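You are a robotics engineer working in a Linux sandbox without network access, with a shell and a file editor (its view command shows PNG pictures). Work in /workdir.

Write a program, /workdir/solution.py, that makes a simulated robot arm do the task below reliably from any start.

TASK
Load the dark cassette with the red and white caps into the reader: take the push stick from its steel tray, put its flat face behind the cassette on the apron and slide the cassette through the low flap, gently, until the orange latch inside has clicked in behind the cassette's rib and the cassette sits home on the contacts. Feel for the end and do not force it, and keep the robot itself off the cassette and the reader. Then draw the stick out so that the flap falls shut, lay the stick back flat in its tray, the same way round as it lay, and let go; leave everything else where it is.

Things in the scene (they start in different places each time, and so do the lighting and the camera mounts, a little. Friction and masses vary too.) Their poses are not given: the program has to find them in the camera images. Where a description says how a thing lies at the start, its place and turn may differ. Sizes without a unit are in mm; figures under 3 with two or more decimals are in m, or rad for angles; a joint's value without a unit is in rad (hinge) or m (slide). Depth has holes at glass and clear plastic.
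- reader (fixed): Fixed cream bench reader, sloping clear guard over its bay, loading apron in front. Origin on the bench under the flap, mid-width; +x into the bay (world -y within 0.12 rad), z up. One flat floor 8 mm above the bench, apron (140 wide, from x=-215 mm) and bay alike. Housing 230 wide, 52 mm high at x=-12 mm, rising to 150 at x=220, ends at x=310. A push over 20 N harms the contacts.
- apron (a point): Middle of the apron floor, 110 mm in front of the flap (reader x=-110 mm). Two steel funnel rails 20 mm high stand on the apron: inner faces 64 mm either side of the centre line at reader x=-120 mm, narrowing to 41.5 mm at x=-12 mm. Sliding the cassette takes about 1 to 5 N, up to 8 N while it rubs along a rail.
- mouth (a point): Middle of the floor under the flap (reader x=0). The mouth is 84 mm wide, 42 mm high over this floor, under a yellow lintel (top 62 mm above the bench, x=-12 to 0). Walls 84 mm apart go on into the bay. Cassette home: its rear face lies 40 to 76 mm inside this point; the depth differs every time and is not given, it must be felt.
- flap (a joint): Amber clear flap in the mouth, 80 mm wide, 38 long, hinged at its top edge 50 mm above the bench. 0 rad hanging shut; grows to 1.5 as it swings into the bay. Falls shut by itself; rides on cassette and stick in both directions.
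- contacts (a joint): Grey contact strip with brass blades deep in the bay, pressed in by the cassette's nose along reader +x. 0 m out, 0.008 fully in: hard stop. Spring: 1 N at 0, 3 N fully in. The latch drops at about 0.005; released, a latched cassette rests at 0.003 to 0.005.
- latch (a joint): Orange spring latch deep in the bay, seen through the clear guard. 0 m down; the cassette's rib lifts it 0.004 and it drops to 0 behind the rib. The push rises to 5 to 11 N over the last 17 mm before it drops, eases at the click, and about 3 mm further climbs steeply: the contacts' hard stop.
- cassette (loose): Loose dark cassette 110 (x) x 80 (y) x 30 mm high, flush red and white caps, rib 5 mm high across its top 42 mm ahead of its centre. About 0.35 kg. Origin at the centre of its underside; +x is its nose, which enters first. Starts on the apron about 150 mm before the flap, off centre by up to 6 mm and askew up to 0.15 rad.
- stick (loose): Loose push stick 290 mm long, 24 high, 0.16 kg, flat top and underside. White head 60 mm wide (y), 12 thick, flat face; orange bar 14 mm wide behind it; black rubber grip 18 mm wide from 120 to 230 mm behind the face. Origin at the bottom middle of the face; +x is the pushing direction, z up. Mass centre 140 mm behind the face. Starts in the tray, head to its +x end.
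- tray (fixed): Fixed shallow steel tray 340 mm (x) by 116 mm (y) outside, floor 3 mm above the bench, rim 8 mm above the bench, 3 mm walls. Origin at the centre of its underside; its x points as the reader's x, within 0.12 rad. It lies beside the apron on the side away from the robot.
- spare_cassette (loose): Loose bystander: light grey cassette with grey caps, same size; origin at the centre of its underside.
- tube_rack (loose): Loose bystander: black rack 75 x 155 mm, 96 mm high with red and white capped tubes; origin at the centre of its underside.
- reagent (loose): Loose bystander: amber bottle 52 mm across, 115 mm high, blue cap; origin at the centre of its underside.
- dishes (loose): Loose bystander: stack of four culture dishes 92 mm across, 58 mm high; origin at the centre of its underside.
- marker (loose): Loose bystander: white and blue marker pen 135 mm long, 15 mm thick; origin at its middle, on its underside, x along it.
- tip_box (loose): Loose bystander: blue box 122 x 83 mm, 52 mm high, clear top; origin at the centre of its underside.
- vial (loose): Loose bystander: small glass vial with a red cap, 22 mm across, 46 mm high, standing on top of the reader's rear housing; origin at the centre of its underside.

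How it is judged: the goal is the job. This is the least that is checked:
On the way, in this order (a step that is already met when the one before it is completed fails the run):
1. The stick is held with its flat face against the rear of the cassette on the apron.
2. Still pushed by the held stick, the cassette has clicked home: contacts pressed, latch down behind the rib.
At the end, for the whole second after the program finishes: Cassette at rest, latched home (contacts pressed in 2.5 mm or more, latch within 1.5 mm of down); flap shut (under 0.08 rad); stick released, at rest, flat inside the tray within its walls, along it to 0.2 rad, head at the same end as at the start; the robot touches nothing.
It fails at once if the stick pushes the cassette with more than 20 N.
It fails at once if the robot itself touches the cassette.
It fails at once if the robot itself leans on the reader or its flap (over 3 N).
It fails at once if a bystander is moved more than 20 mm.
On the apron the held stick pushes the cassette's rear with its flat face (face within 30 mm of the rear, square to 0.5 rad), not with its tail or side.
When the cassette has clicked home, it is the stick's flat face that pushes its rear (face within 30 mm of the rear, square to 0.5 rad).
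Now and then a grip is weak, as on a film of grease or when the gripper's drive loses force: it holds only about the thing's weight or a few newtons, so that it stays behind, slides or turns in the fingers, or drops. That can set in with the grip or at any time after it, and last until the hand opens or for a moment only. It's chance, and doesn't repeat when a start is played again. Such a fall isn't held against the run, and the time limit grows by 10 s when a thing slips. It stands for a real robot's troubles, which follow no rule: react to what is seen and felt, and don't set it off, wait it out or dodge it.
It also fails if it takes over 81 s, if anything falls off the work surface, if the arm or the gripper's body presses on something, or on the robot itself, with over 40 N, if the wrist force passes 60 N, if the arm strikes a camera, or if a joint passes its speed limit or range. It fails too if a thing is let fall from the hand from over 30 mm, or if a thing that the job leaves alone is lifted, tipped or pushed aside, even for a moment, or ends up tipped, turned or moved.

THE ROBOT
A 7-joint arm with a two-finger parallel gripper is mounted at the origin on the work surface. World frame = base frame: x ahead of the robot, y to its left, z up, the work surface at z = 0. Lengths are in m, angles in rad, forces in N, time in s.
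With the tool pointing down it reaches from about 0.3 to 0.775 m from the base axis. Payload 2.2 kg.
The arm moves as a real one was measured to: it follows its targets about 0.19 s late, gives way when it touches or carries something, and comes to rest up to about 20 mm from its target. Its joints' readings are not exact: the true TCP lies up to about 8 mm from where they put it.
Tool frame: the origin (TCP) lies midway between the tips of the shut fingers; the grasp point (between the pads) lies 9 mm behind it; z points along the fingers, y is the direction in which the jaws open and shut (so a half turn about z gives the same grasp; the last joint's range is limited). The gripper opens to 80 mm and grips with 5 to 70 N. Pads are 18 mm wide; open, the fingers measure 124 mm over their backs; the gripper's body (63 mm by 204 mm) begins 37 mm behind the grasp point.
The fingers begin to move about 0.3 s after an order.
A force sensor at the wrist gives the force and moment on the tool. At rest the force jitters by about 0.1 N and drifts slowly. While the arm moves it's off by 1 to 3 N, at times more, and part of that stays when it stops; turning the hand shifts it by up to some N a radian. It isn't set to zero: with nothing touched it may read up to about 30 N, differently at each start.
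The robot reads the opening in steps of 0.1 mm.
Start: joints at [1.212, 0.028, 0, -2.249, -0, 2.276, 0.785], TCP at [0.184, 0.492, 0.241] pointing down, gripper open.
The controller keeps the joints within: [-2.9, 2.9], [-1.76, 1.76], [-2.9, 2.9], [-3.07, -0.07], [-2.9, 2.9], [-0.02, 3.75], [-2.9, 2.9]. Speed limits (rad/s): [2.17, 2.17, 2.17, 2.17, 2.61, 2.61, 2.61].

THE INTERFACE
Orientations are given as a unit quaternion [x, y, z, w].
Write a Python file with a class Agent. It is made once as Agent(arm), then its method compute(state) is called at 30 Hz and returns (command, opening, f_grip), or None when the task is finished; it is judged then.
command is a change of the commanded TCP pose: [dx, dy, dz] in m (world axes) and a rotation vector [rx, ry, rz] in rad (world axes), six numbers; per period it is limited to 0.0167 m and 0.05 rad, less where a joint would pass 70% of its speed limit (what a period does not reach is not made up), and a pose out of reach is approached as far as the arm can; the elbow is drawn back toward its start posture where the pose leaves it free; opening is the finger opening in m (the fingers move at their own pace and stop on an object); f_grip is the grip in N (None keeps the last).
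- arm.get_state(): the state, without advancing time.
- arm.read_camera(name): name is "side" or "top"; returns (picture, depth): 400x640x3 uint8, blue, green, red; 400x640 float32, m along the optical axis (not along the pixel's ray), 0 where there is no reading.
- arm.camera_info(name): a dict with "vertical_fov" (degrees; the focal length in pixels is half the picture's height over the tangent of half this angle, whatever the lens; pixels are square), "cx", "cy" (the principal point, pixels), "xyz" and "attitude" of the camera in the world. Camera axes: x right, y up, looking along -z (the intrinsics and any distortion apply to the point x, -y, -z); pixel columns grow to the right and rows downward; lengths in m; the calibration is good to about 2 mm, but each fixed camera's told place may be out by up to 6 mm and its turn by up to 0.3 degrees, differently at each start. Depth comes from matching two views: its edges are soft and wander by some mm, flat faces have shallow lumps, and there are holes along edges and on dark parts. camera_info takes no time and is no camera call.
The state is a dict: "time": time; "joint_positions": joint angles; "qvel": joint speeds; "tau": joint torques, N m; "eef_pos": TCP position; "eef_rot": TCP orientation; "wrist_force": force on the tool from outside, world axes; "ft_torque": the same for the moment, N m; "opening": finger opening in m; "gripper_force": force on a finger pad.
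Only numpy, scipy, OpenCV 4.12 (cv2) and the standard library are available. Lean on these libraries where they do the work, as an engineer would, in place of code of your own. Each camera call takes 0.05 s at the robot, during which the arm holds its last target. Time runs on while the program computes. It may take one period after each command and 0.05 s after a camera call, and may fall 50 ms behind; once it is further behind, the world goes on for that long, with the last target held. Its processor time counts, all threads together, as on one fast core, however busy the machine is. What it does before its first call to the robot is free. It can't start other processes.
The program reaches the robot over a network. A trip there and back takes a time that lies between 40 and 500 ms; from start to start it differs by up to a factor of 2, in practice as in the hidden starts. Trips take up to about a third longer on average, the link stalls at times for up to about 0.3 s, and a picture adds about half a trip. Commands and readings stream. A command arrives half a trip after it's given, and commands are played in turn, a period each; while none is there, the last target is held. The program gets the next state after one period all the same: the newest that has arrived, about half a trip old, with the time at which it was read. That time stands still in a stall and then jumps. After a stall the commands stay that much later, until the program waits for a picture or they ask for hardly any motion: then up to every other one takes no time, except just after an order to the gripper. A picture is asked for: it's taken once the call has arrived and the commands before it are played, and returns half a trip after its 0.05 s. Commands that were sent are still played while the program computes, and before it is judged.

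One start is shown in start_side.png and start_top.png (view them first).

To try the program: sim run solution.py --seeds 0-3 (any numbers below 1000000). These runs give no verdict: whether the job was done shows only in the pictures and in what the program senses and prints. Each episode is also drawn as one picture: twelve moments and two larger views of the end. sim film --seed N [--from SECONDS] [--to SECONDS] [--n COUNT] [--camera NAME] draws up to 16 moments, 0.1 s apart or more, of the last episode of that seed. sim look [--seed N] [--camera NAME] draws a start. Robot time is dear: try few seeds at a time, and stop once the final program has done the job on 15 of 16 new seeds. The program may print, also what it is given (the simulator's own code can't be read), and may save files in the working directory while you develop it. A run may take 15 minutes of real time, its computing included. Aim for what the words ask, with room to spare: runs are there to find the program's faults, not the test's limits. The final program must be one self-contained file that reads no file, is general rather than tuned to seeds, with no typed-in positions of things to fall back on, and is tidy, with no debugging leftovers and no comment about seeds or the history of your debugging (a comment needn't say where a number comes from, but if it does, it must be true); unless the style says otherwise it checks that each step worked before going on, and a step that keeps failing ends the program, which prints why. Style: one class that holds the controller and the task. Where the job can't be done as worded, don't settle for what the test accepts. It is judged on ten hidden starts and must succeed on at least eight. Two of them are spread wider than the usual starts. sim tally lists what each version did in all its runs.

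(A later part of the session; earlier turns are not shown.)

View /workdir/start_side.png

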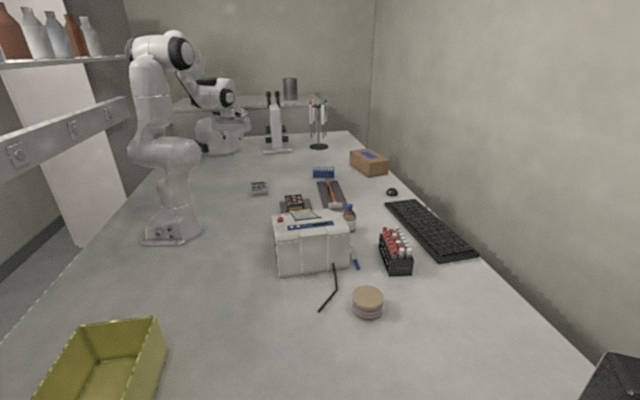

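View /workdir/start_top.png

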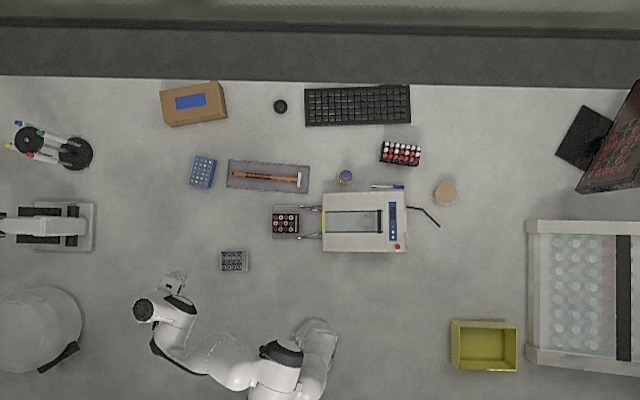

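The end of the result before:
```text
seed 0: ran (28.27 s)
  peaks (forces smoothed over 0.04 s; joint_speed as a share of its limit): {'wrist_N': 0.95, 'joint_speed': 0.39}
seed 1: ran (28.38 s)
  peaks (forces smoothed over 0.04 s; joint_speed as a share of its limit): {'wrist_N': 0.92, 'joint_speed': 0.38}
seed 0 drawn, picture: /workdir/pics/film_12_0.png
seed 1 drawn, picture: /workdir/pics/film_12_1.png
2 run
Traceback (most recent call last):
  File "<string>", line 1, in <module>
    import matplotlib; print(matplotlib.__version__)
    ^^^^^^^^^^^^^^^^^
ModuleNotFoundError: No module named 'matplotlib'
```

```bash
cd /workdir; cat > pl.py <<'E'
import numpy as np, cv2
COL=[(0,0,220),(0,150,0),(220,0,0),(0,0,0),(200,0,200),(0,160,200)]
def plot(panels,fn,W=1700,H=210):
    ims=[]
    for name,x,Y in panels:
        Y=np.array(Y,float).reshape(len(x),-1); x=np.array(x)
        im=np.full((H,W,3),255,'u1'); lo,hi=np.nanmin(Y),np.nanmax(Y)+1e-9
        def ticks(a,b,n):
            s=10**np.floor(np.log10((b-a)/n)); s*=next(k for k in(1,2,5,10) if (b-a)/(s*k)<=n); return np.arange(np.ceil(a/s)*s,b,s)
        fx=lambda v:60+(v-x.min())/(x.max()-x.min())*(W-70); fy=lambda v:H-18-(v-lo)/(hi-lo)*(H-30)
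        for t in ticks(lo,hi,8): cv2.line(im,(60,int(fy(t))),(W,int(fy(t))),(220,)*3); cv2.putText(im,'%.4g'%round(t,6),(2,int(fy(t))+4),0,.4,(0,0,0))
        for t in ticks(x.min(),x.max(),35): cv2.line(im,(int(fx(t)),0),(int(fx(t)),H-15),(220,)*3); cv2.putText(im,'%.4g'%round(t,6),(int(fx(t))-8,H-3),0,.4,(0,0,0))
        for k in range(Y.shape[1]): cv2.polylines(im,[np.c_[fx(x),fy(np.nan_to_num(Y[:,k]))].astype('i4')],False,COL[k%6],1,cv2.LINE_AA)
        cv2.putText(im,name,(70,14),0,.5,(0,0,0)); ims.append(im)
    cv2.imwrite(fn,np.vstack(ims))
E
cat > vi.py <<'E'
from pl import *; import pickle,glob
from scipy.spatial.transform import Rotation as R
P=[];ims=[]
for f in sorted(glob.glob('data/i_*'))[-2:]:
    L,pics,_=pickle.load(open(f,'rb')); g=lambda k:np.array([l[0][k] for l in L])
    t=np.arange(len(L))/30; p=np.array([l[1] for l in L]); Q=R.from_quat([l[2] for l in L])
    i=np.maximum(np.arange(len(L))-10,0)
    P+=[('err mm (10 ticks delayed)',t,np.clip((g('eef_pos')-p[i])*1e3,-25,25)),('rot err',t,(R.from_quat(g('eef_rot'))*Q[i].inv()).as_rotvec()),('F',t,g('wrist_force')-g('wrist_force')[0]),('T',t,g('ft_torque')-g('ft_torque')[0])]
    ims.append(np.hstack([cv2.resize(x[1][0][130:330,170:370],None,fx=3,fy=3,interpolation=cv2.INTER_CUBIC) for x in pics]))
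plot([('p',t,p)]+P,'a.png'); cv2.imwrite('b.png',np.vstack(ims))
E
python3 vi.py
```

View /workdir/a.png

View /workdir/b.png

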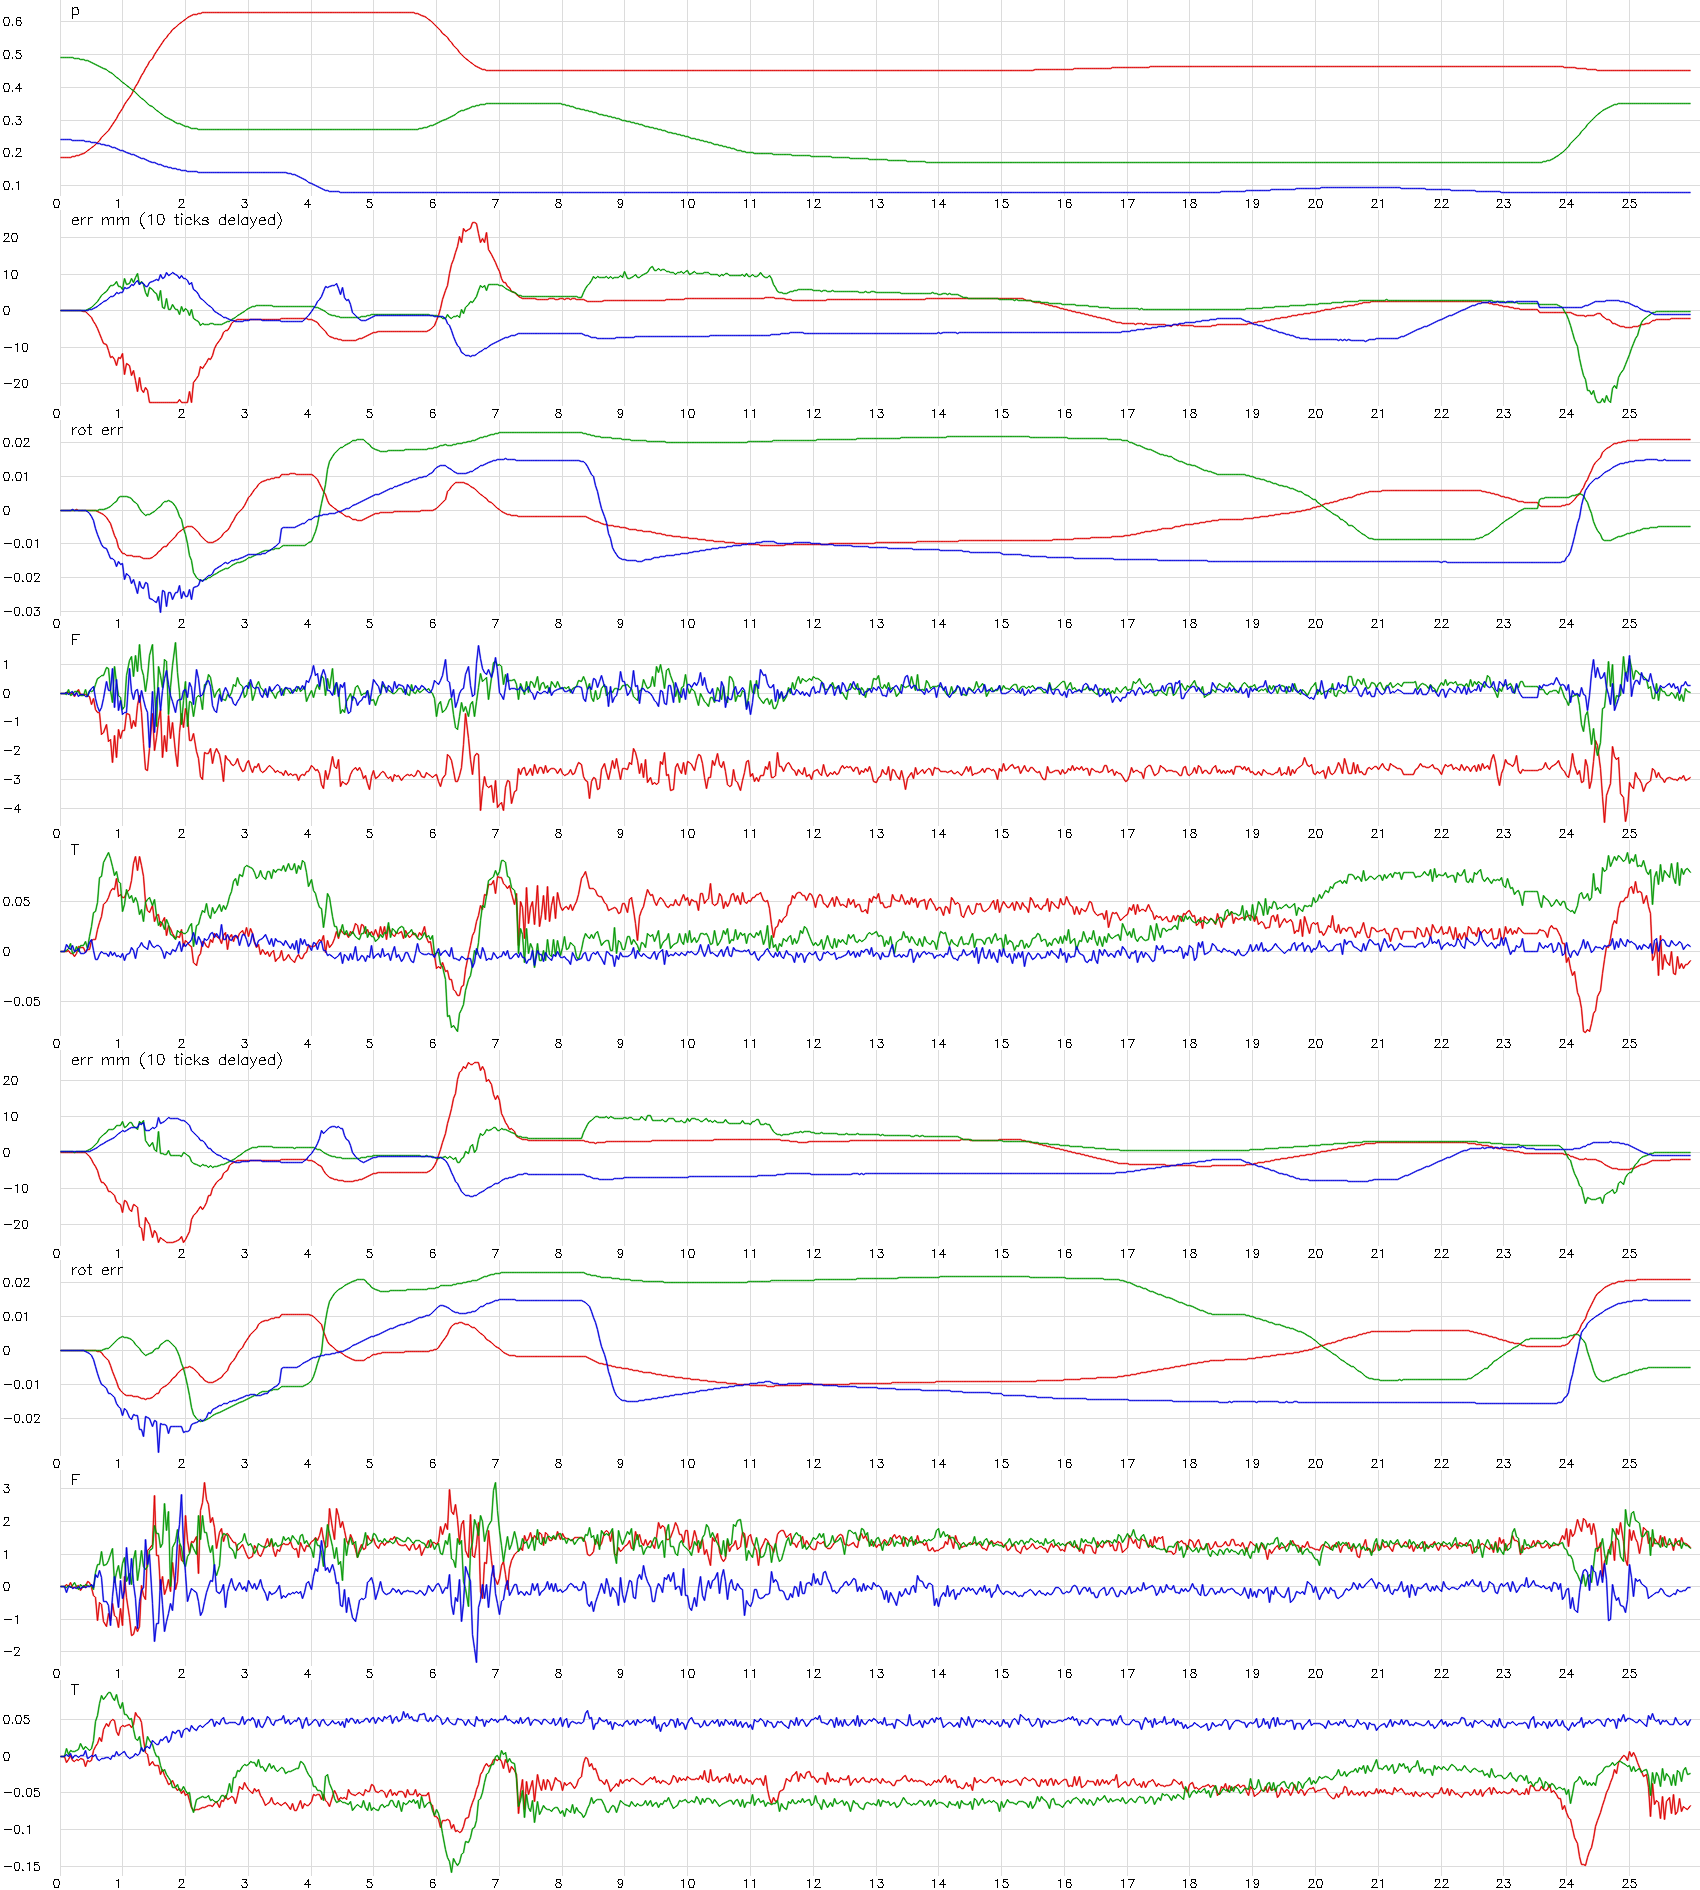

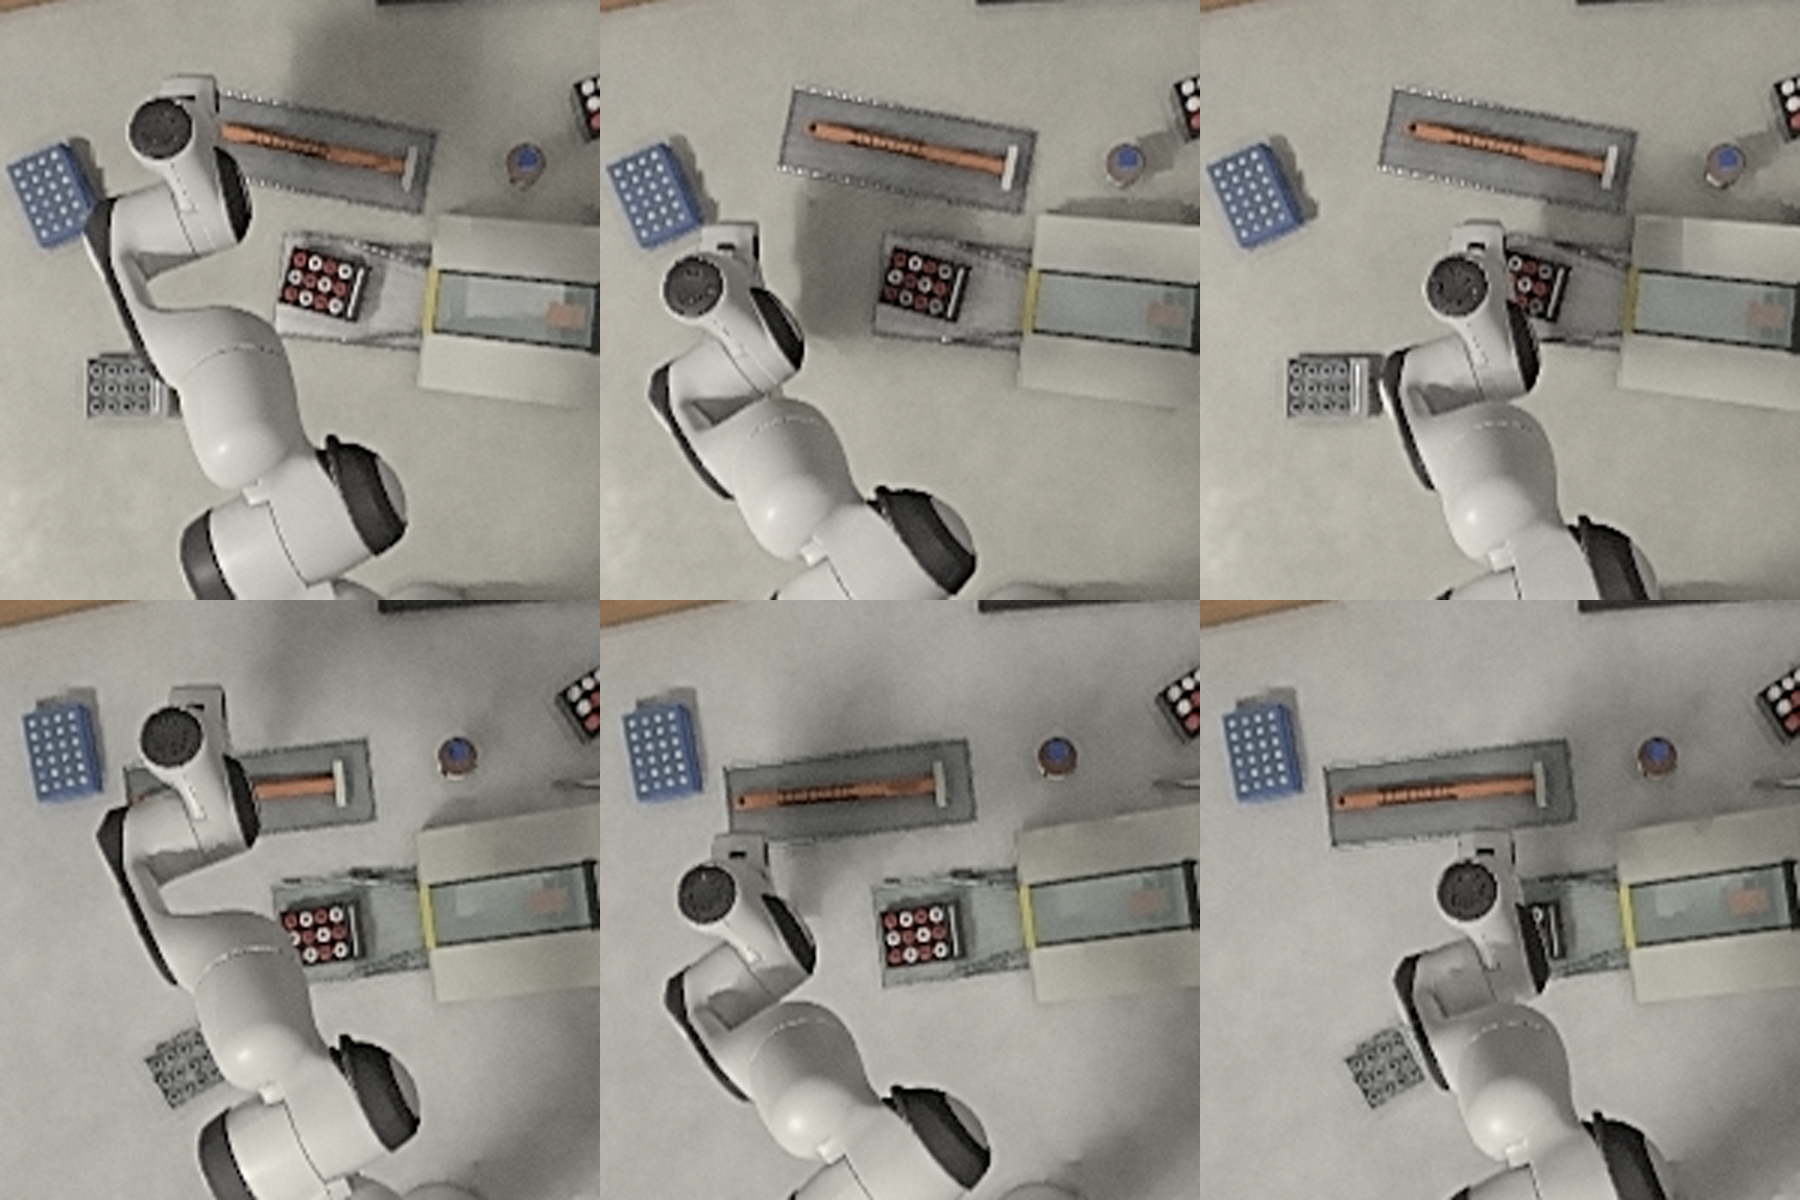

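```bash
cd /workdir; cat > head.py <<'E'
"""Load the cassette into the reader with the push stick, then lay the stick back in its tray.

The top camera finds the things and checks the stick in the hand; the wrist force finds the end
of the push. Lengths are in m, angles in rad, forces in N, times in s.
"""
from collections import deque, namedtuple

import cv2
import numpy as np
from scipy import ndimage, optimize
from scipy.spatial.transform import Rotation

DT = 1 / 30
UP = np.array([0.0, 0.0, 1.0])

# Sizes from the task's description
APRON_Z, TRAY_Z, LINTEL_Z, CASSETTE_TOP = 0.008, 0.003, 0.062, 0.038
STICK_LENGTH, STICK_HEIGHT, HEAD_THICKNESS = 0.290, 0.024, 0.012
BAR_WIDTH, GRIP_WIDTH = 0.014, 0.018
HOME_MIN, HOME_MAX = 0.040, 0.076

Pose = namedtuple("Pose", "p R")


class Trouble(Exception):
    """A step did not work out."""


class Agent:
E
cat > vision.py <<'E'
    # ------------------------------------------------------------------ geometry

    @staticmethod
    def pose(p, yaw, pitch=0.0):
        """Pose whose x axis points along `yaw` and climbs by `pitch`."""
        return Pose(np.array(p, float), Rotation.from_euler("ZY", [yaw, -pitch]))

    @staticmethod
    def yaw(pose):
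        x = pose.R.apply([1, 0, 0])
        return np.arctan2(x[1], x[0])

    @staticmethod
    def to_world(pose, points):
        return np.asarray(points) @ pose.R.as_matrix().T + pose.p

    @staticmethod
    def to_local(pose, points):
        return (np.asarray(points) - pose.p) @ pose.R.as_matrix()

    @staticmethod
    def grid(xs, ys, z):
        x, y = np.meshgrid(xs, ys, indexing="ij")
        return np.stack([x, y, np.full_like(x, z)], -1)

    # ------------------------------------------------------------------ camera

    def look(self, frames=1):
        """Average some top pictures into colour maps and a map of heights (NaN in holes)."""
        shots = [self.arm.read_camera("top") for _ in range(frames)]
        colour = sum(picture.astype(np.float32) for picture, _ in shots) / frames
        readings = sum((depth > 0).astype(np.float32) for _, depth in shots)
        self.depth = sum(depth for _, depth in shots) / np.where(readings > 0, readings, np.nan)
        if self.bench_colour is None:
            self.level_camera(colour)
        self.height = self.cam_p[2] + self.rays[..., 2] * self.depth
        blue, green, red = cv2.split(colour / self.bench_colour)
        self.bright = (blue + green + red) / 3
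        self.redness, self.yellowness = red - green, green - blue

    def level_camera(self, colour):
        """Correct the camera's told tilt and height so that the bench lies at z = 0."""
        info = self.arm.camera_info("top")
        rows, cols = self.depth.shape
        self.focal = rows / 2 / np.tan(np.radians(info["vertical_fov"]) / 2)
        self.centre = np.array([info["cx"], info["cy"]])
        self.cam_p = np.array(info["xyz"], float)
        told = Rotation.from_quat(info["attitude"])
        v, u = np.mgrid[:rows, :cols]
        rays = np.stack([u - info["cx"], info["cy"] - v, np.full(u.shape, -self.focal)], -1) / self.focal
        cloud = told.apply((rays * self.depth[..., None])[::3, ::3].reshape(-1, 3))
        near = np.linalg.norm(cloud[:, :2], axis=1) < 0.7
        design = np.c_[cloud[:, :2], np.ones(len(cloud))]
        plane = np.array([0.0, 0.0, -self.cam_p[2]])
        for band in (0.025, 0.012, 0.008, 0.008):
            bench = near & (np.abs(cloud[:, 2] - design @ plane) < band)
            plane = np.linalg.lstsq(design[bench], cloud[bench, 2], rcond=None)[0]
        self.cam_R = (Rotation.from_rotvec([-plane[1], plane[0], 0]) * told).as_matrix()
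        self.cam_p[2] = -plane[2]
        self.rays = (rays @ self.cam_R.T).astype(np.float32)
        self.bench_colour = np.median(colour[::3, ::3].reshape(-1, 3)[bench], axis=0)

    def on_plane(self, pixels, z):
        """World points that the pixels (a mask or index pair) show, if they lie at height z."""
        rays = self.rays[pixels].astype(float)
        return self.cam_p + rays * ((z - self.cam_p[2]) / rays[:, 2])[:, None]

    def sample(self, image, pose, points):
        """Values of an image at points given in the frame `pose`."""
        q = (self.to_world(pose, points) - self.cam_p) @ self.cam_R
        u = self.centre[0] - self.focal * q[..., 0] / q[..., 2]
        v = self.centre[1] + self.focal * q[..., 1] / q[..., 2]
        return ndimage.map_coordinates(image, [v, u], order=1, mode="nearest")

    def blobs(self, mask, z, min_pixels):
        """Yield (middle, direction, length, width) of each patch of the mask, taken at height z."""
        labels, _ = ndimage.label(mask, np.ones((3, 3)))
        for index, box in enumerate(ndimage.find_objects(labels), 1):
            rows, cols = np.nonzero(labels[box] == index)
            if len(rows) < min_pixels:
                continue
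            points = self.on_plane((rows + box[0].start, cols + box[1].start), z)
            middle = points.mean(axis=0)
            axes = np.linalg.eigh(np.cov(points[:, :2].T))[1][:, ::-1]
            length, width = np.ptp(points[:, :2] @ axes, axis=0)
            yield middle, np.arctan2(axes[1, 0], axes[0, 0]), length, width

    def best_fit(self, score, guess, reach, steps):
        """Shift and turn a level pose to the highest score: a coarse search, then a polish."""
        yaw = self.yaw(guess)

        def moved(d):
            return self.pose(self.to_world(guess, [d[0], d[1], 0]), yaw + d[2])

        def cost(d):
            return -score(moved(d))

        ranges = [slice(-r, r, n * 1j) for r, n in zip(reach, steps)]
        start = optimize.brute(cost, ranges, finish=None)
        simplex = start + np.vstack([np.zeros(3), np.diag([0.003, 0.003, 0.02])])
        fit = optimize.minimize(cost, start, method="Nelder-Mead",
                                options={"initial_simplex": simplex, "xatol": 3e-4, "fatol": 1})
        return moved(fit.x), -fit.fun

    # ------------------------------------------------------------------ finding things

    def find_reader(self):
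        """The reader's frame, from the yellow lintel and the dark edges of the guard behind it."""
        yellow = (self.yellowness > 0.10) & (self.redness < 0.6 * self.yellowness)
        guard = self.grid(np.linspace(0.02, 0.18, 9), [-0.025, 0.0, 0.025], 0.09)
        lintels = []
        for middle, across, length, width in self.blobs(yellow, LINTEL_Z, 25):
            if 0.06 < length < 0.12 and width < 0.035:
                inward = -np.pi / 2 + (across + np.pi / 2) % np.pi - np.pi / 2
                guess = self.pose(middle * [1, 1, 0], inward)
                lintels.append((np.isnan(self.sample(self.height, guess, guard)).mean(), guess))
        clear, guess = max(lintels, key=lambda item: item[0], default=(0, None))
        if clear < 0.5:
            raise Trouble("the reader's lintel and guard are not in the picture")

        edges = self.grid(np.linspace(0.015, 0.195, 30), [-GUARD_EDGE, GUARD_EDGE], 0.0)
        edges[..., 2] = np.interp(edges[..., 0], [-0.012, 0.220], [0.056, 0.154])
        lintel = self.grid([-0.010, -0.006, -0.002], np.linspace(-0.03, 0.03, 9), LINTEL_Z)
        dark = -cv2.GaussianBlur(self.bright, (0, 0), 0.7)
        yellow = cv2.GaussianBlur(self.yellowness, (0, 0), 0.7)

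        def score(pose):
            return self.sample(dark, pose, edges).mean() + self.sample(yellow, pose, lintel).mean()

        guess = self.pose(self.to_world(guess, [0.006, 0, 0]), self.yaw(guess))
        return self.best_fit(score, guess, (0.002, 0.006, 0.12), (2, 5, 11))[0]

    def find_cassette(self):
        """The cassette's frame while it stands clear of the mouth on the apron, else None."""
        area = self.grid(np.arange(-0.27, -0.02, 0.004), np.arange(-0.08, 0.08, 0.004), CASSETTE_TOP)
        caps = ((self.sample(self.redness, self.reader, area) > 0.10)
                & (self.sample(self.yellowness, self.reader, area) < 0.04))
        if caps.sum() < 15:
            return None
        guess = self.pose(self.to_world(self.reader, (area[caps].mean(axis=0) + [0.01, 0, 0]) * [1, 1, 0]),
                          self.yaw(self.reader))
        inside, outside = (self.outline(0.055 + d, 0.040 + d, CASSETTE_TOP) for d in (-0.003, 0.003))
        raised = np.clip(np.nan_to_num(self.height, nan=0.025), 0.012, CASSETTE_TOP) / 0.03
        solid = cv2.GaussianBlur(raised - np.clip(self.bright, 0, 0.5), (0, 0), 0.7)

        def score(pose):
            return np.mean(self.sample(solid, pose, inside) - self.sample(solid, pose, outside))

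        cassette, contrast = self.best_fit(score, guess, (0.012, 0.006, 0.24), (5, 3, 5))
        return cassette if contrast > 0.15 else None

    def outline(self, half_length, half_width, z):
        along = np.linspace(-0.85, 0.85, 20)
        return np.vstack([self.grid(along * half_length, [-half_width, half_width], z).reshape(-1, 3),
                          self.grid([-half_length, half_length], along * half_width, z).reshape(-1, 3)])

    def find_tray(self, stick):
        """The tray's frame, from the sharp outline of its rim round the stick."""
        rim = self.outline(0.169, 0.057, 0.008)
        slope = np.hypot(*np.gradient(self.bright))
        edge = cv2.GaussianBlur(np.minimum(slope, 0.15), (0, 0), 1.0)
        middle = self.to_world(stick, [-STICK_LENGTH / 2, 0, 0]) * [1, 1, 0]
        floor = self.outline(0.160, 0.048, 0.008)
        return self.best_fit(lambda pose: self.sample(edge, pose, rim).mean(),
                             self.pose(middle, self.yaw(stick)), (0.02, 0.02, 0.1), (6, 7, 5))[0]

    def trace_bar(self, guess, start, end, reach=0.03):
        """Follow the orange bar along the x axis of `guess`, from `start` to `end`.

        Returns its centre line (points at the top of the stick, in that frame) and the x of
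        the two ends of its longest visible stretch; None if it is not there.
        """
        xs, ys = np.arange(start, end, 0.001), np.arange(-reach, reach + 0.0005, 0.001)
        area = self.grid(xs, ys, STICK_HEIGHT)
        red, yellow = (self.sample(image, guess, area) for image in (self.redness, self.yellowness))
        orange = np.where((red > 0.05) & (yellow > 0.12 * red), red + yellow, 0.0)
        peak = ndimage.uniform_filter1d(orange, 9, axis=1).max(axis=1)
        if np.sum(peak > 0.12) < 30:
            return None
        runs, _ = ndimage.label(ndimage.binary_closing(peak > 0.45 * np.median(peak[peak > 0.12]), np.ones(7)))
        rows = np.flatnonzero(runs == 1 + np.argmax(np.bincount(runs)[1:]))
        if len(rows) < 30:
            return None
        weight = np.maximum(orange[rows] - 0.4 * peak[rows, None], 0) + 1e-9
        line = np.c_[xs[rows], weight @ ys / weight.sum(axis=1), np.full(len(rows), STICK_HEIGHT)]
        return line[5:-5], xs[rows[0]], xs[rows[-1]]

    def bar_heights(self, frame, line):
        """Heights of the stick's underside below the points of a traced centre line."""
        tops = np.mean([self.sample(self.height, frame, line + [0, dy, 0]) for dy in (-0.002, 0.002)], axis=0)
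        return tops - STICK_HEIGHT

    def find_stick(self):
        """The frame of the stick as it lies, seen whole or with its head inside the reader."""
        orange = (self.redness > 0.08) & (self.yellowness > 0.2 * self.redness)
        bars = [(length, middle, direction) for middle, direction, length, width
                in self.blobs(orange, TRAY_Z + STICK_HEIGHT, 60)
                if 0.15 < length < 0.31 and width < 0.04 and np.linalg.norm(middle - self.reader.p) < 0.7]
        if not bars:
            raise Trouble("the stick is not in the picture")
        _, middle, direction = max(bars, key=lambda bar: bar[0])
        if np.cos(direction - self.yaw(self.reader)) < 0:
            direction += np.pi
        frame = self.pose([*middle[:2], TRAY_Z], direction)
        for _ in range(2):
            trace = self.trace_bar(frame, -0.18, 0.18, 0.018)
            if trace is None:
                raise Trouble("the stick's bar is not clear in the picture")
            line, tail, front = trace
            heights = self.bar_heights(frame, line)
            seen = np.isfinite(heights)
            climb, z = np.polyfit(line[seen, 0], heights[seen], 1)
            turn, y = np.polyfit(line[:, 0], line[:, 1], 1)
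            frame = self.pose([*self.to_world(frame, [0, y, 0])[:2], z], self.yaw(frame) + turn, np.arcsin(climb))
        whole = front - tail > STICK_LENGTH - HEAD_THICKNESS - 0.012
        self.dbg = front - tail
        face = (tail + front + STICK_LENGTH + HEAD_THICKNESS) / 2 if whole else tail + STICK_LENGTH
        return Pose(self.to_world(frame, [face, 0, 0]), frame.R)
E
cat > tv.py <<'E'
import pickle,glob,time,sys
src=open('head.py').read().replace('Pose = n','GUARD_EDGE=0.043\nPose = n')+open('vision.py').read()
exec(src)
class Arm:
    def __init__(s,d): s.d=d; s.i=0
    def read_camera(s,n): s.i+=1; return s.d[n][(s.i-1)%6]
    def camera_info(s,n): return s.d[n+'_info']
np.set_printoptions(precision=1,suppress=True,linewidth=200)
out=[]
for f in sorted(glob.glob('data/c_*')):
  arm=Arm(pickle.load(open(f,'rb')))
  for k in range(2):
    a=Agent(); a.arm=arm; a.bench_colour=None; T=[time.process_time()]
    a.look(3); T+=[time.process_time()]; a.reader=a.find_reader(); T+=[time.process_time()]; c=a.find_cassette(); T+=[time.process_time()]; s=a.find_stick(); T+=[time.process_time()]; t=a.find_tray(s); T+=[time.process_time()]
    print('rd',a.reader.p[:2]*1e3,'%.3f'%a.yaw(a.reader),'cas',a.to_local(a.reader,c.p)[:2]*1e3,'%.3f'%(a.yaw(c)-a.yaw(a.reader)),'stick',a.to_local(t,s.p)*1e3,'%.3f'%(a.yaw(s)-a.yaw(t)),'pitch %.3f len %.3f'%(s.R.apply([1,0,0])[2],a.dbg),'tray',a.to_local(a.reader,t.p)[:2]*1e3,np.diff(T)*1e3)
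  G=a.grid(np.arange(-.6,.25,.001),np.arange(.3,-.15,-.001),.02).transpose(1,0,2)
  col=arm.d['top'][0][0].astype('f4')
  im=np.stack([a.sample(col[...,i],a.reader,G) for i in range(3)],-1).astype('u1').copy()
  def dr(pose,pts,c=(0,255,0)):
    w=a.to_world(pose,pts); w=a.cam_p+(w-a.cam_p)*((.02-a.cam_p[2])/(w[:,2]-a.cam_p[2]))[:,None]; l=a.to_local(a.reader,w)
    for x,y,_ in l: cv2.circle(im,(round((x+.6)*1e3),round((.3-y)*1e3)),1,c,-1)
  dr(c,a.outline(.055,.04,.038)[::3]); dr(t,a.outline(.17,.058,.008)[::3]); dr(s,[[0,.03,.024],[0,-.03,.024],[0,0,.024],[-.29,0,.024]])
  dr(a.reader,[[x,y,np.interp(x,[-.012,.22],[.056,.154])] for x in (-.012,0,.05,.1,.15,.2) for y in(-.043,.043,.115,-.115)]); dr(a.reader,[[-.215,.07,.008],[-.215,-.07,.008]]+[[x,0,0] for x in np.arange(-.52,-.22,.03)],(255,0,0))
  h=a.sample(a.height,a.reader,G); im[np.isnan(h)&(G[...,0]<0)]=(255,0,255)
  out.append(im[:450,:850])
cv2.imwrite('a.png',np.vstack([np.hstack(out[i:i+2]) for i in range(0,10,2)]))
E
OMP_NUM_THREADS=1 OPENBLAS_NUM_THREADS=1 python3 tv.py
```

View /workdir/a.png

```text
rd [431.4   0.3] -1.481 cas [-149.6  -10.5] 0.038 stick [134.8  -1.6   1.3] -0.027 pitch -0.000 len 0.275 tray [-233.6  193.4] [21.7 18.3 10.4  6.  11.6]
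rd [431.1   0.3] -1.477 cas [-149.6  -10. ] 0.029 stick [134.8  -1.8   0.6] -0.028 pitch -0.004 len 0.275 tray [-232.7  194.7] [14.2 14.1  9.1  5.7 11. ]
rd [454.8 -16.7] -1.671 cas [-150.     7.5] -0.167 stick [149.2   1.3  -1.7] -0.009 pitch -0.009 len 0.273 tray [-194.8  188.9] [10.8 14.7 10.2  5.9 11.4]
rd [454.4 -16.7] -1.670 cas [-150.     8.1] -0.184 stick [149.1   1.3  -4.1] -0.010 pitch -0.019 len 0.273 tray [-194.7  188.8] [10.2 14.1 11.3  6.  11.4]
rd [ 436.2 -105.9] -1.497 cas [-147.6    7.2] -0.050 stick [138.7   3.4  -1.3] -0.016 pitch -0.010 len 0.271 tray [-213.5  213.3] [10.1 13.  10.4  6.2 11.4]
rd [ 435.2 -105.9] -1.495 cas [-147.5    7.8] -0.052 stick [138.4   3.5  -2.8] -0.016 pitch -0.018 len 0.271 tray [-213.  214.] [ 9.1 12.7 10.4  6.5 11.7]
rd [422.  -88.8] -1.698 cas [-144.3   -5.3] 0.008 stick [153.4   8.4  -0.5] 0.009 pitch -0.005 len 0.275 tray [-229.8  194.4] [ 9.2 14.7 11.1  6.6 10.7]
rd [422.2 -89.1] -1.698 cas [-144.8   -4.8] 0.001 stick [153.9   8.3   0.5] 0.008 pitch 0.007 len 0.275 tray [-229.9  194.3] [ 9.1 14.7 11.   6.4 10.8]
rd [ 414.6 -148.6] -1.682 cas [-154.    -0.1] -0.096 stick [152.6   5.3  -0.8] -0.024 pitch -0.007 len 0.274 tray [-226.   196.3] [ 9.5 13.3 11.1  6.3 11.5]
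rd [ 414.6 -149.2] -1.679 cas [-154.6    0.5] -0.096 stick [152.1   5.1   0.4] -0.025 pitch -0.001 len 0.274 tray [-225.8  197.2] [ 9.9 13.4 10.3  6.3 11.6]
rd [432.9  71.8] -1.587 cas [-156.9   14.3] -0.129 stick [141.3   0.   -0. ] -0.047 pitch 0.003 len 0.272 tray [-214.7  215.4] [ 9.6 14.9 10.5  6.3 10.9]
rd [432.   72.1] -1.587 cas [-156.2   14.3] -0.129 stick [141.4   0.2  -1.3] -0.046 pitch 0.001 len 0.272 tray [-214.7  215.4] [ 9.1 16.2 10.4  6.7 10.8]
rd [460.7  23.7] -1.551 cas [-157.2  -11.6] -0.016 stick [137.6   2.3  -1.8] 0.016 pitch -0.008 len 0.273 tray [-247.4  173.4] [ 9.9 13.5 10.3  5.9 10.8]
rd [460.   24.3] -1.551 cas [-157.6  -11. ] 0.003 stick [137.8   2.4  -1.2] 0.016 pitch -0.003 len 0.272 tray [-247.4  173.3] [ 9.1 13.3  9.9  5.9 10.8]
rd [433.9  46.5] -1.580 cas [-147.1   -0.1] 0.079 stick [132.7  -5.2  -3.1] 0.002 pitch -0.023 len 0.276 tray [-246.6  211. ] [10.2 13.8 10.6  6.1 11.2]
rd [434.8  46.3] -1.580 cas [-146.8   -1.1] 0.090 stick [132.9  -5.4  -1.3] 0.001 pitch -0.016 len 0.277 tray [-246.8  210.8] [ 9.5 13.6 10.9  6.3 11.5]
rd [436.3 -92.9] -1.640 cas [-146.1   -1.3] -0.054 stick [153.6   6.1  -1.6] 0.045 pitch -0.009 len 0.273 tray [-236.5  193.2] [ 9.4 14.3 10.6  6.  10.8]
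rd [436.2 -93.2] -1.641 cas [-145.8   -1.8] -0.054 stick [154.2   6.   -0.2] 0.044 pitch -0.000 len 0.273 tray [-236.5  192.8] [ 9.1 14.5 10.8  6.  11. ]
rd [489.2 -46.9] -1.498 cas [-159.6   -2.5] -0.135 stick [138.2   4.1  -0. ] 0.021 pitch 0.003 len 0.272 tray [-247.3  201.1] [ 9.6 14.   9.6  6.2 11.3]
rd [489.8 -47.2] -1.499 cas [-159.9   -2.8] -0.143 stick [137.4   4.4  -1.8] 0.022 pitch -0.006 len 0.272 tray [-247.3  200.6] [ 9.1 13.5 10.6  6.5 10.6]
```

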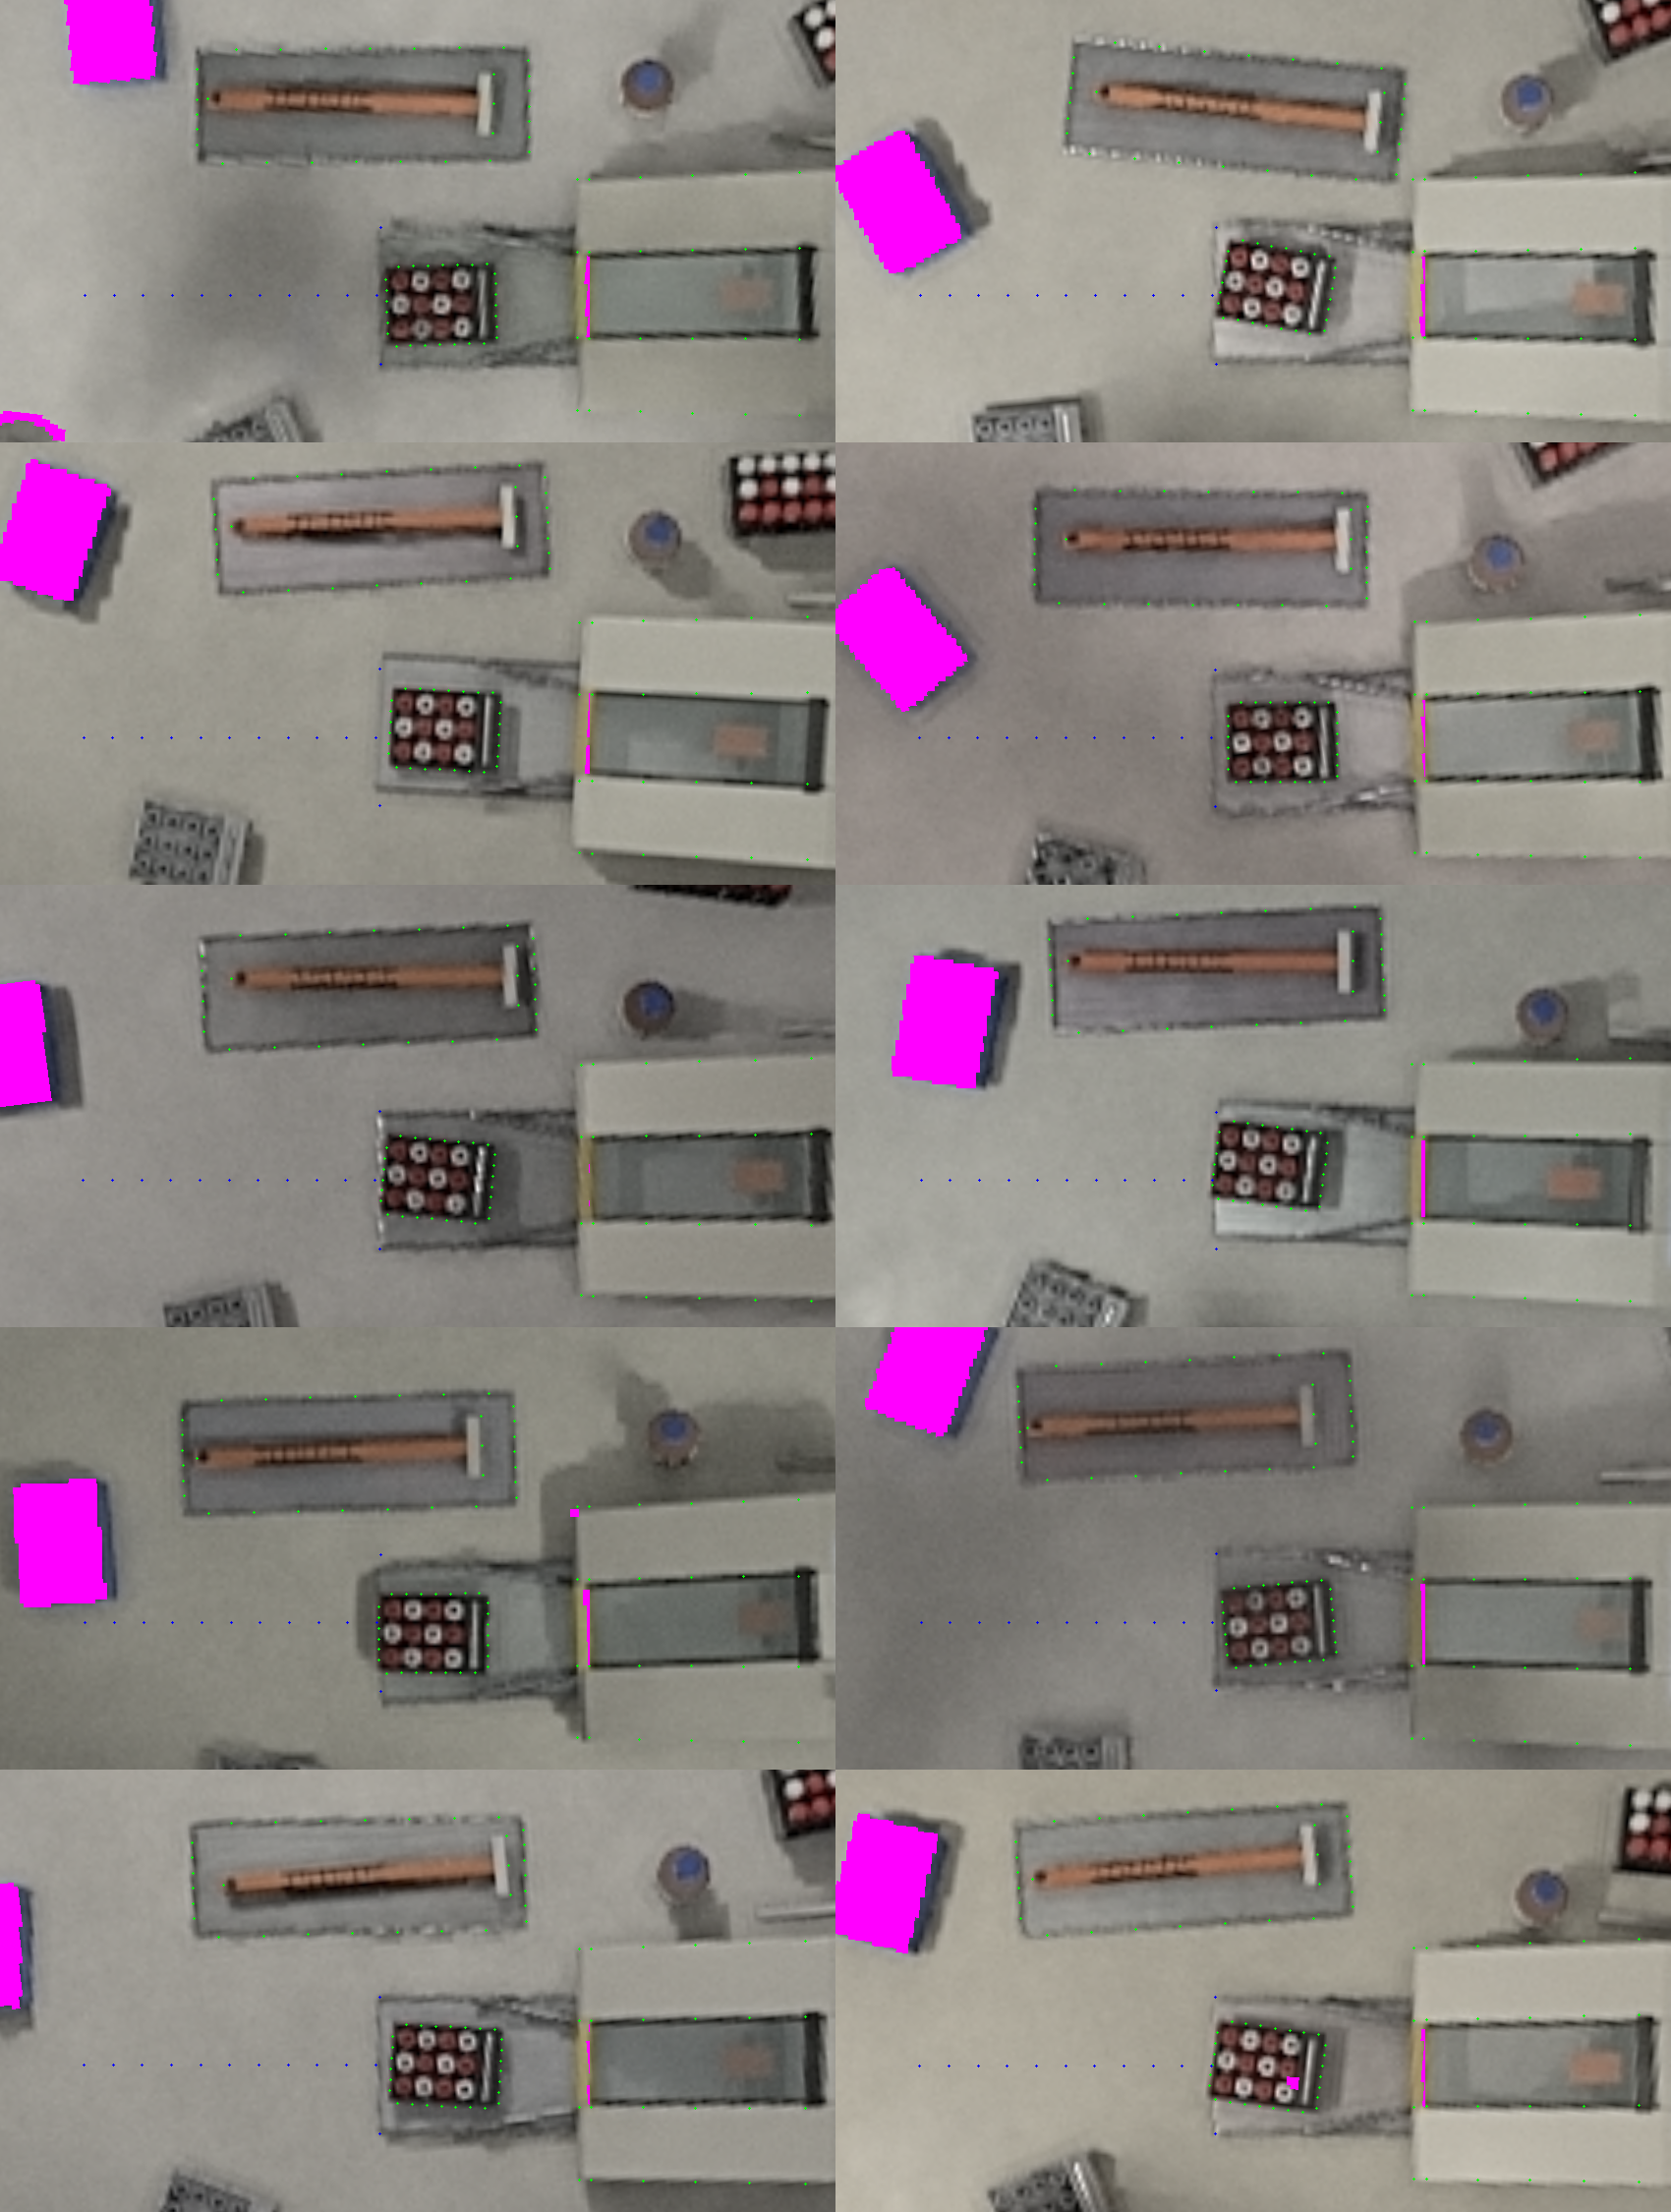

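```bash
cd /workdir; cat > tv2.py <<'E'
exec(open('tv.py').read().split('out=[]')[0])
for f in sorted(glob.glob('data/c_*')):
    arm=Arm(pickle.load(open(f,'rb')))
    a=Agent(); a.arm=arm; a.bench_colour=None; a.look(3); r=a.find_reader()
    s=''
    for x0 in (0.02,.1,.18):
        ys=np.arange(-.14,.14,.0005); G=a.grid(np.linspace(x0-.01,x0+.01,7),ys,0); G[...,2]=np.interp(G[...,0],[-.012,.22],[.052,.15])
        b=a.sample(a.bright,r,G).mean(0); h=a.sample(np.nan_to_num(a.height,nan=.1),r,G).mean(0); z=G[3,0,2]
        m=(abs(ys)<.07); l=ys[np.argmin(b+9*~(m&(ys<0)))]; u=ys[np.argmin(b+9*~(m&(ys>0)))]
        k=ys[h>z/2]; s+=' | dark %5.1f %5.1f side %6.1f %6.1f h %4.1f'%(l*1e3,u*1e3,k[0]*1e3,k[-1]*1e3,(h[abs(abs(ys)-.08)<.01].mean()-z)*1e3)
    print(s)
E
python3 tv2.py
```

```text
 | dark -40.5  39.0 side -117.5  115.0 h  3.1 | dark -40.0  40.5 side -114.0  118.0 h  3.8 | dark -38.0  40.5 side -113.5  116.0 h  0.1
 | dark -39.5  39.5 side -119.5  113.0 h  3.5 | dark -42.0  38.0 side -120.5  111.0 h  2.4 | dark -42.5  34.0 side -121.5  112.0 h  3.1
 | dark -36.5  43.0 side -119.5  117.5 h  6.3 | dark -40.0  38.5 side -116.0  113.0 h  2.0 | dark -43.5  33.5 side -121.5  109.0 h -1.2
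 | dark -41.0  39.0 side -117.5  118.0 h  5.6 | dark -40.0  39.5 side -117.0  117.0 h  3.4 | dark -37.0  41.0 side -114.5  117.5 h  0.2
 | dark -37.0  39.5 side -114.0  117.0 h  4.0 | dark -37.0  41.5 side -114.5  116.0 h  5.7 | dark -34.5  42.5 side -114.0  117.5 h  1.9
 | dark -36.5  43.0 side -113.0  114.5 h  5.0 | dark -40.0  38.0 side -120.0  139.5 h  3.1 | dark -43.0  33.5 side -124.5  108.0 h -0.5
 | dark -43.0  36.5 side -119.0  111.0 h  5.0 | dark -38.5  40.0 side -114.5  115.5 h  3.5 | dark -34.0  43.0 side -113.0  119.0 h  0.9
 | dark -40.0  39.5 side -117.0  112.0 h  4.5 | dark -41.0  40.5 side -117.0  113.0 h  2.0 | dark -42.0  38.0 side -117.5  112.5 h  0.5
 | dark -38.0  41.0 side -114.0  115.5 h  2.5 | dark -37.5  40.5 side -115.0  117.0 h  3.8 | dark -36.5  42.5 side -114.0  117.0 h -0.4
 | dark -41.0  36.5 side -117.5  112.0 h  6.3 | dark -41.5  36.5 side -120.0  139.5 h  1.7 | dark -42.0  35.0 side -121.5  109.5 h  0.9
```

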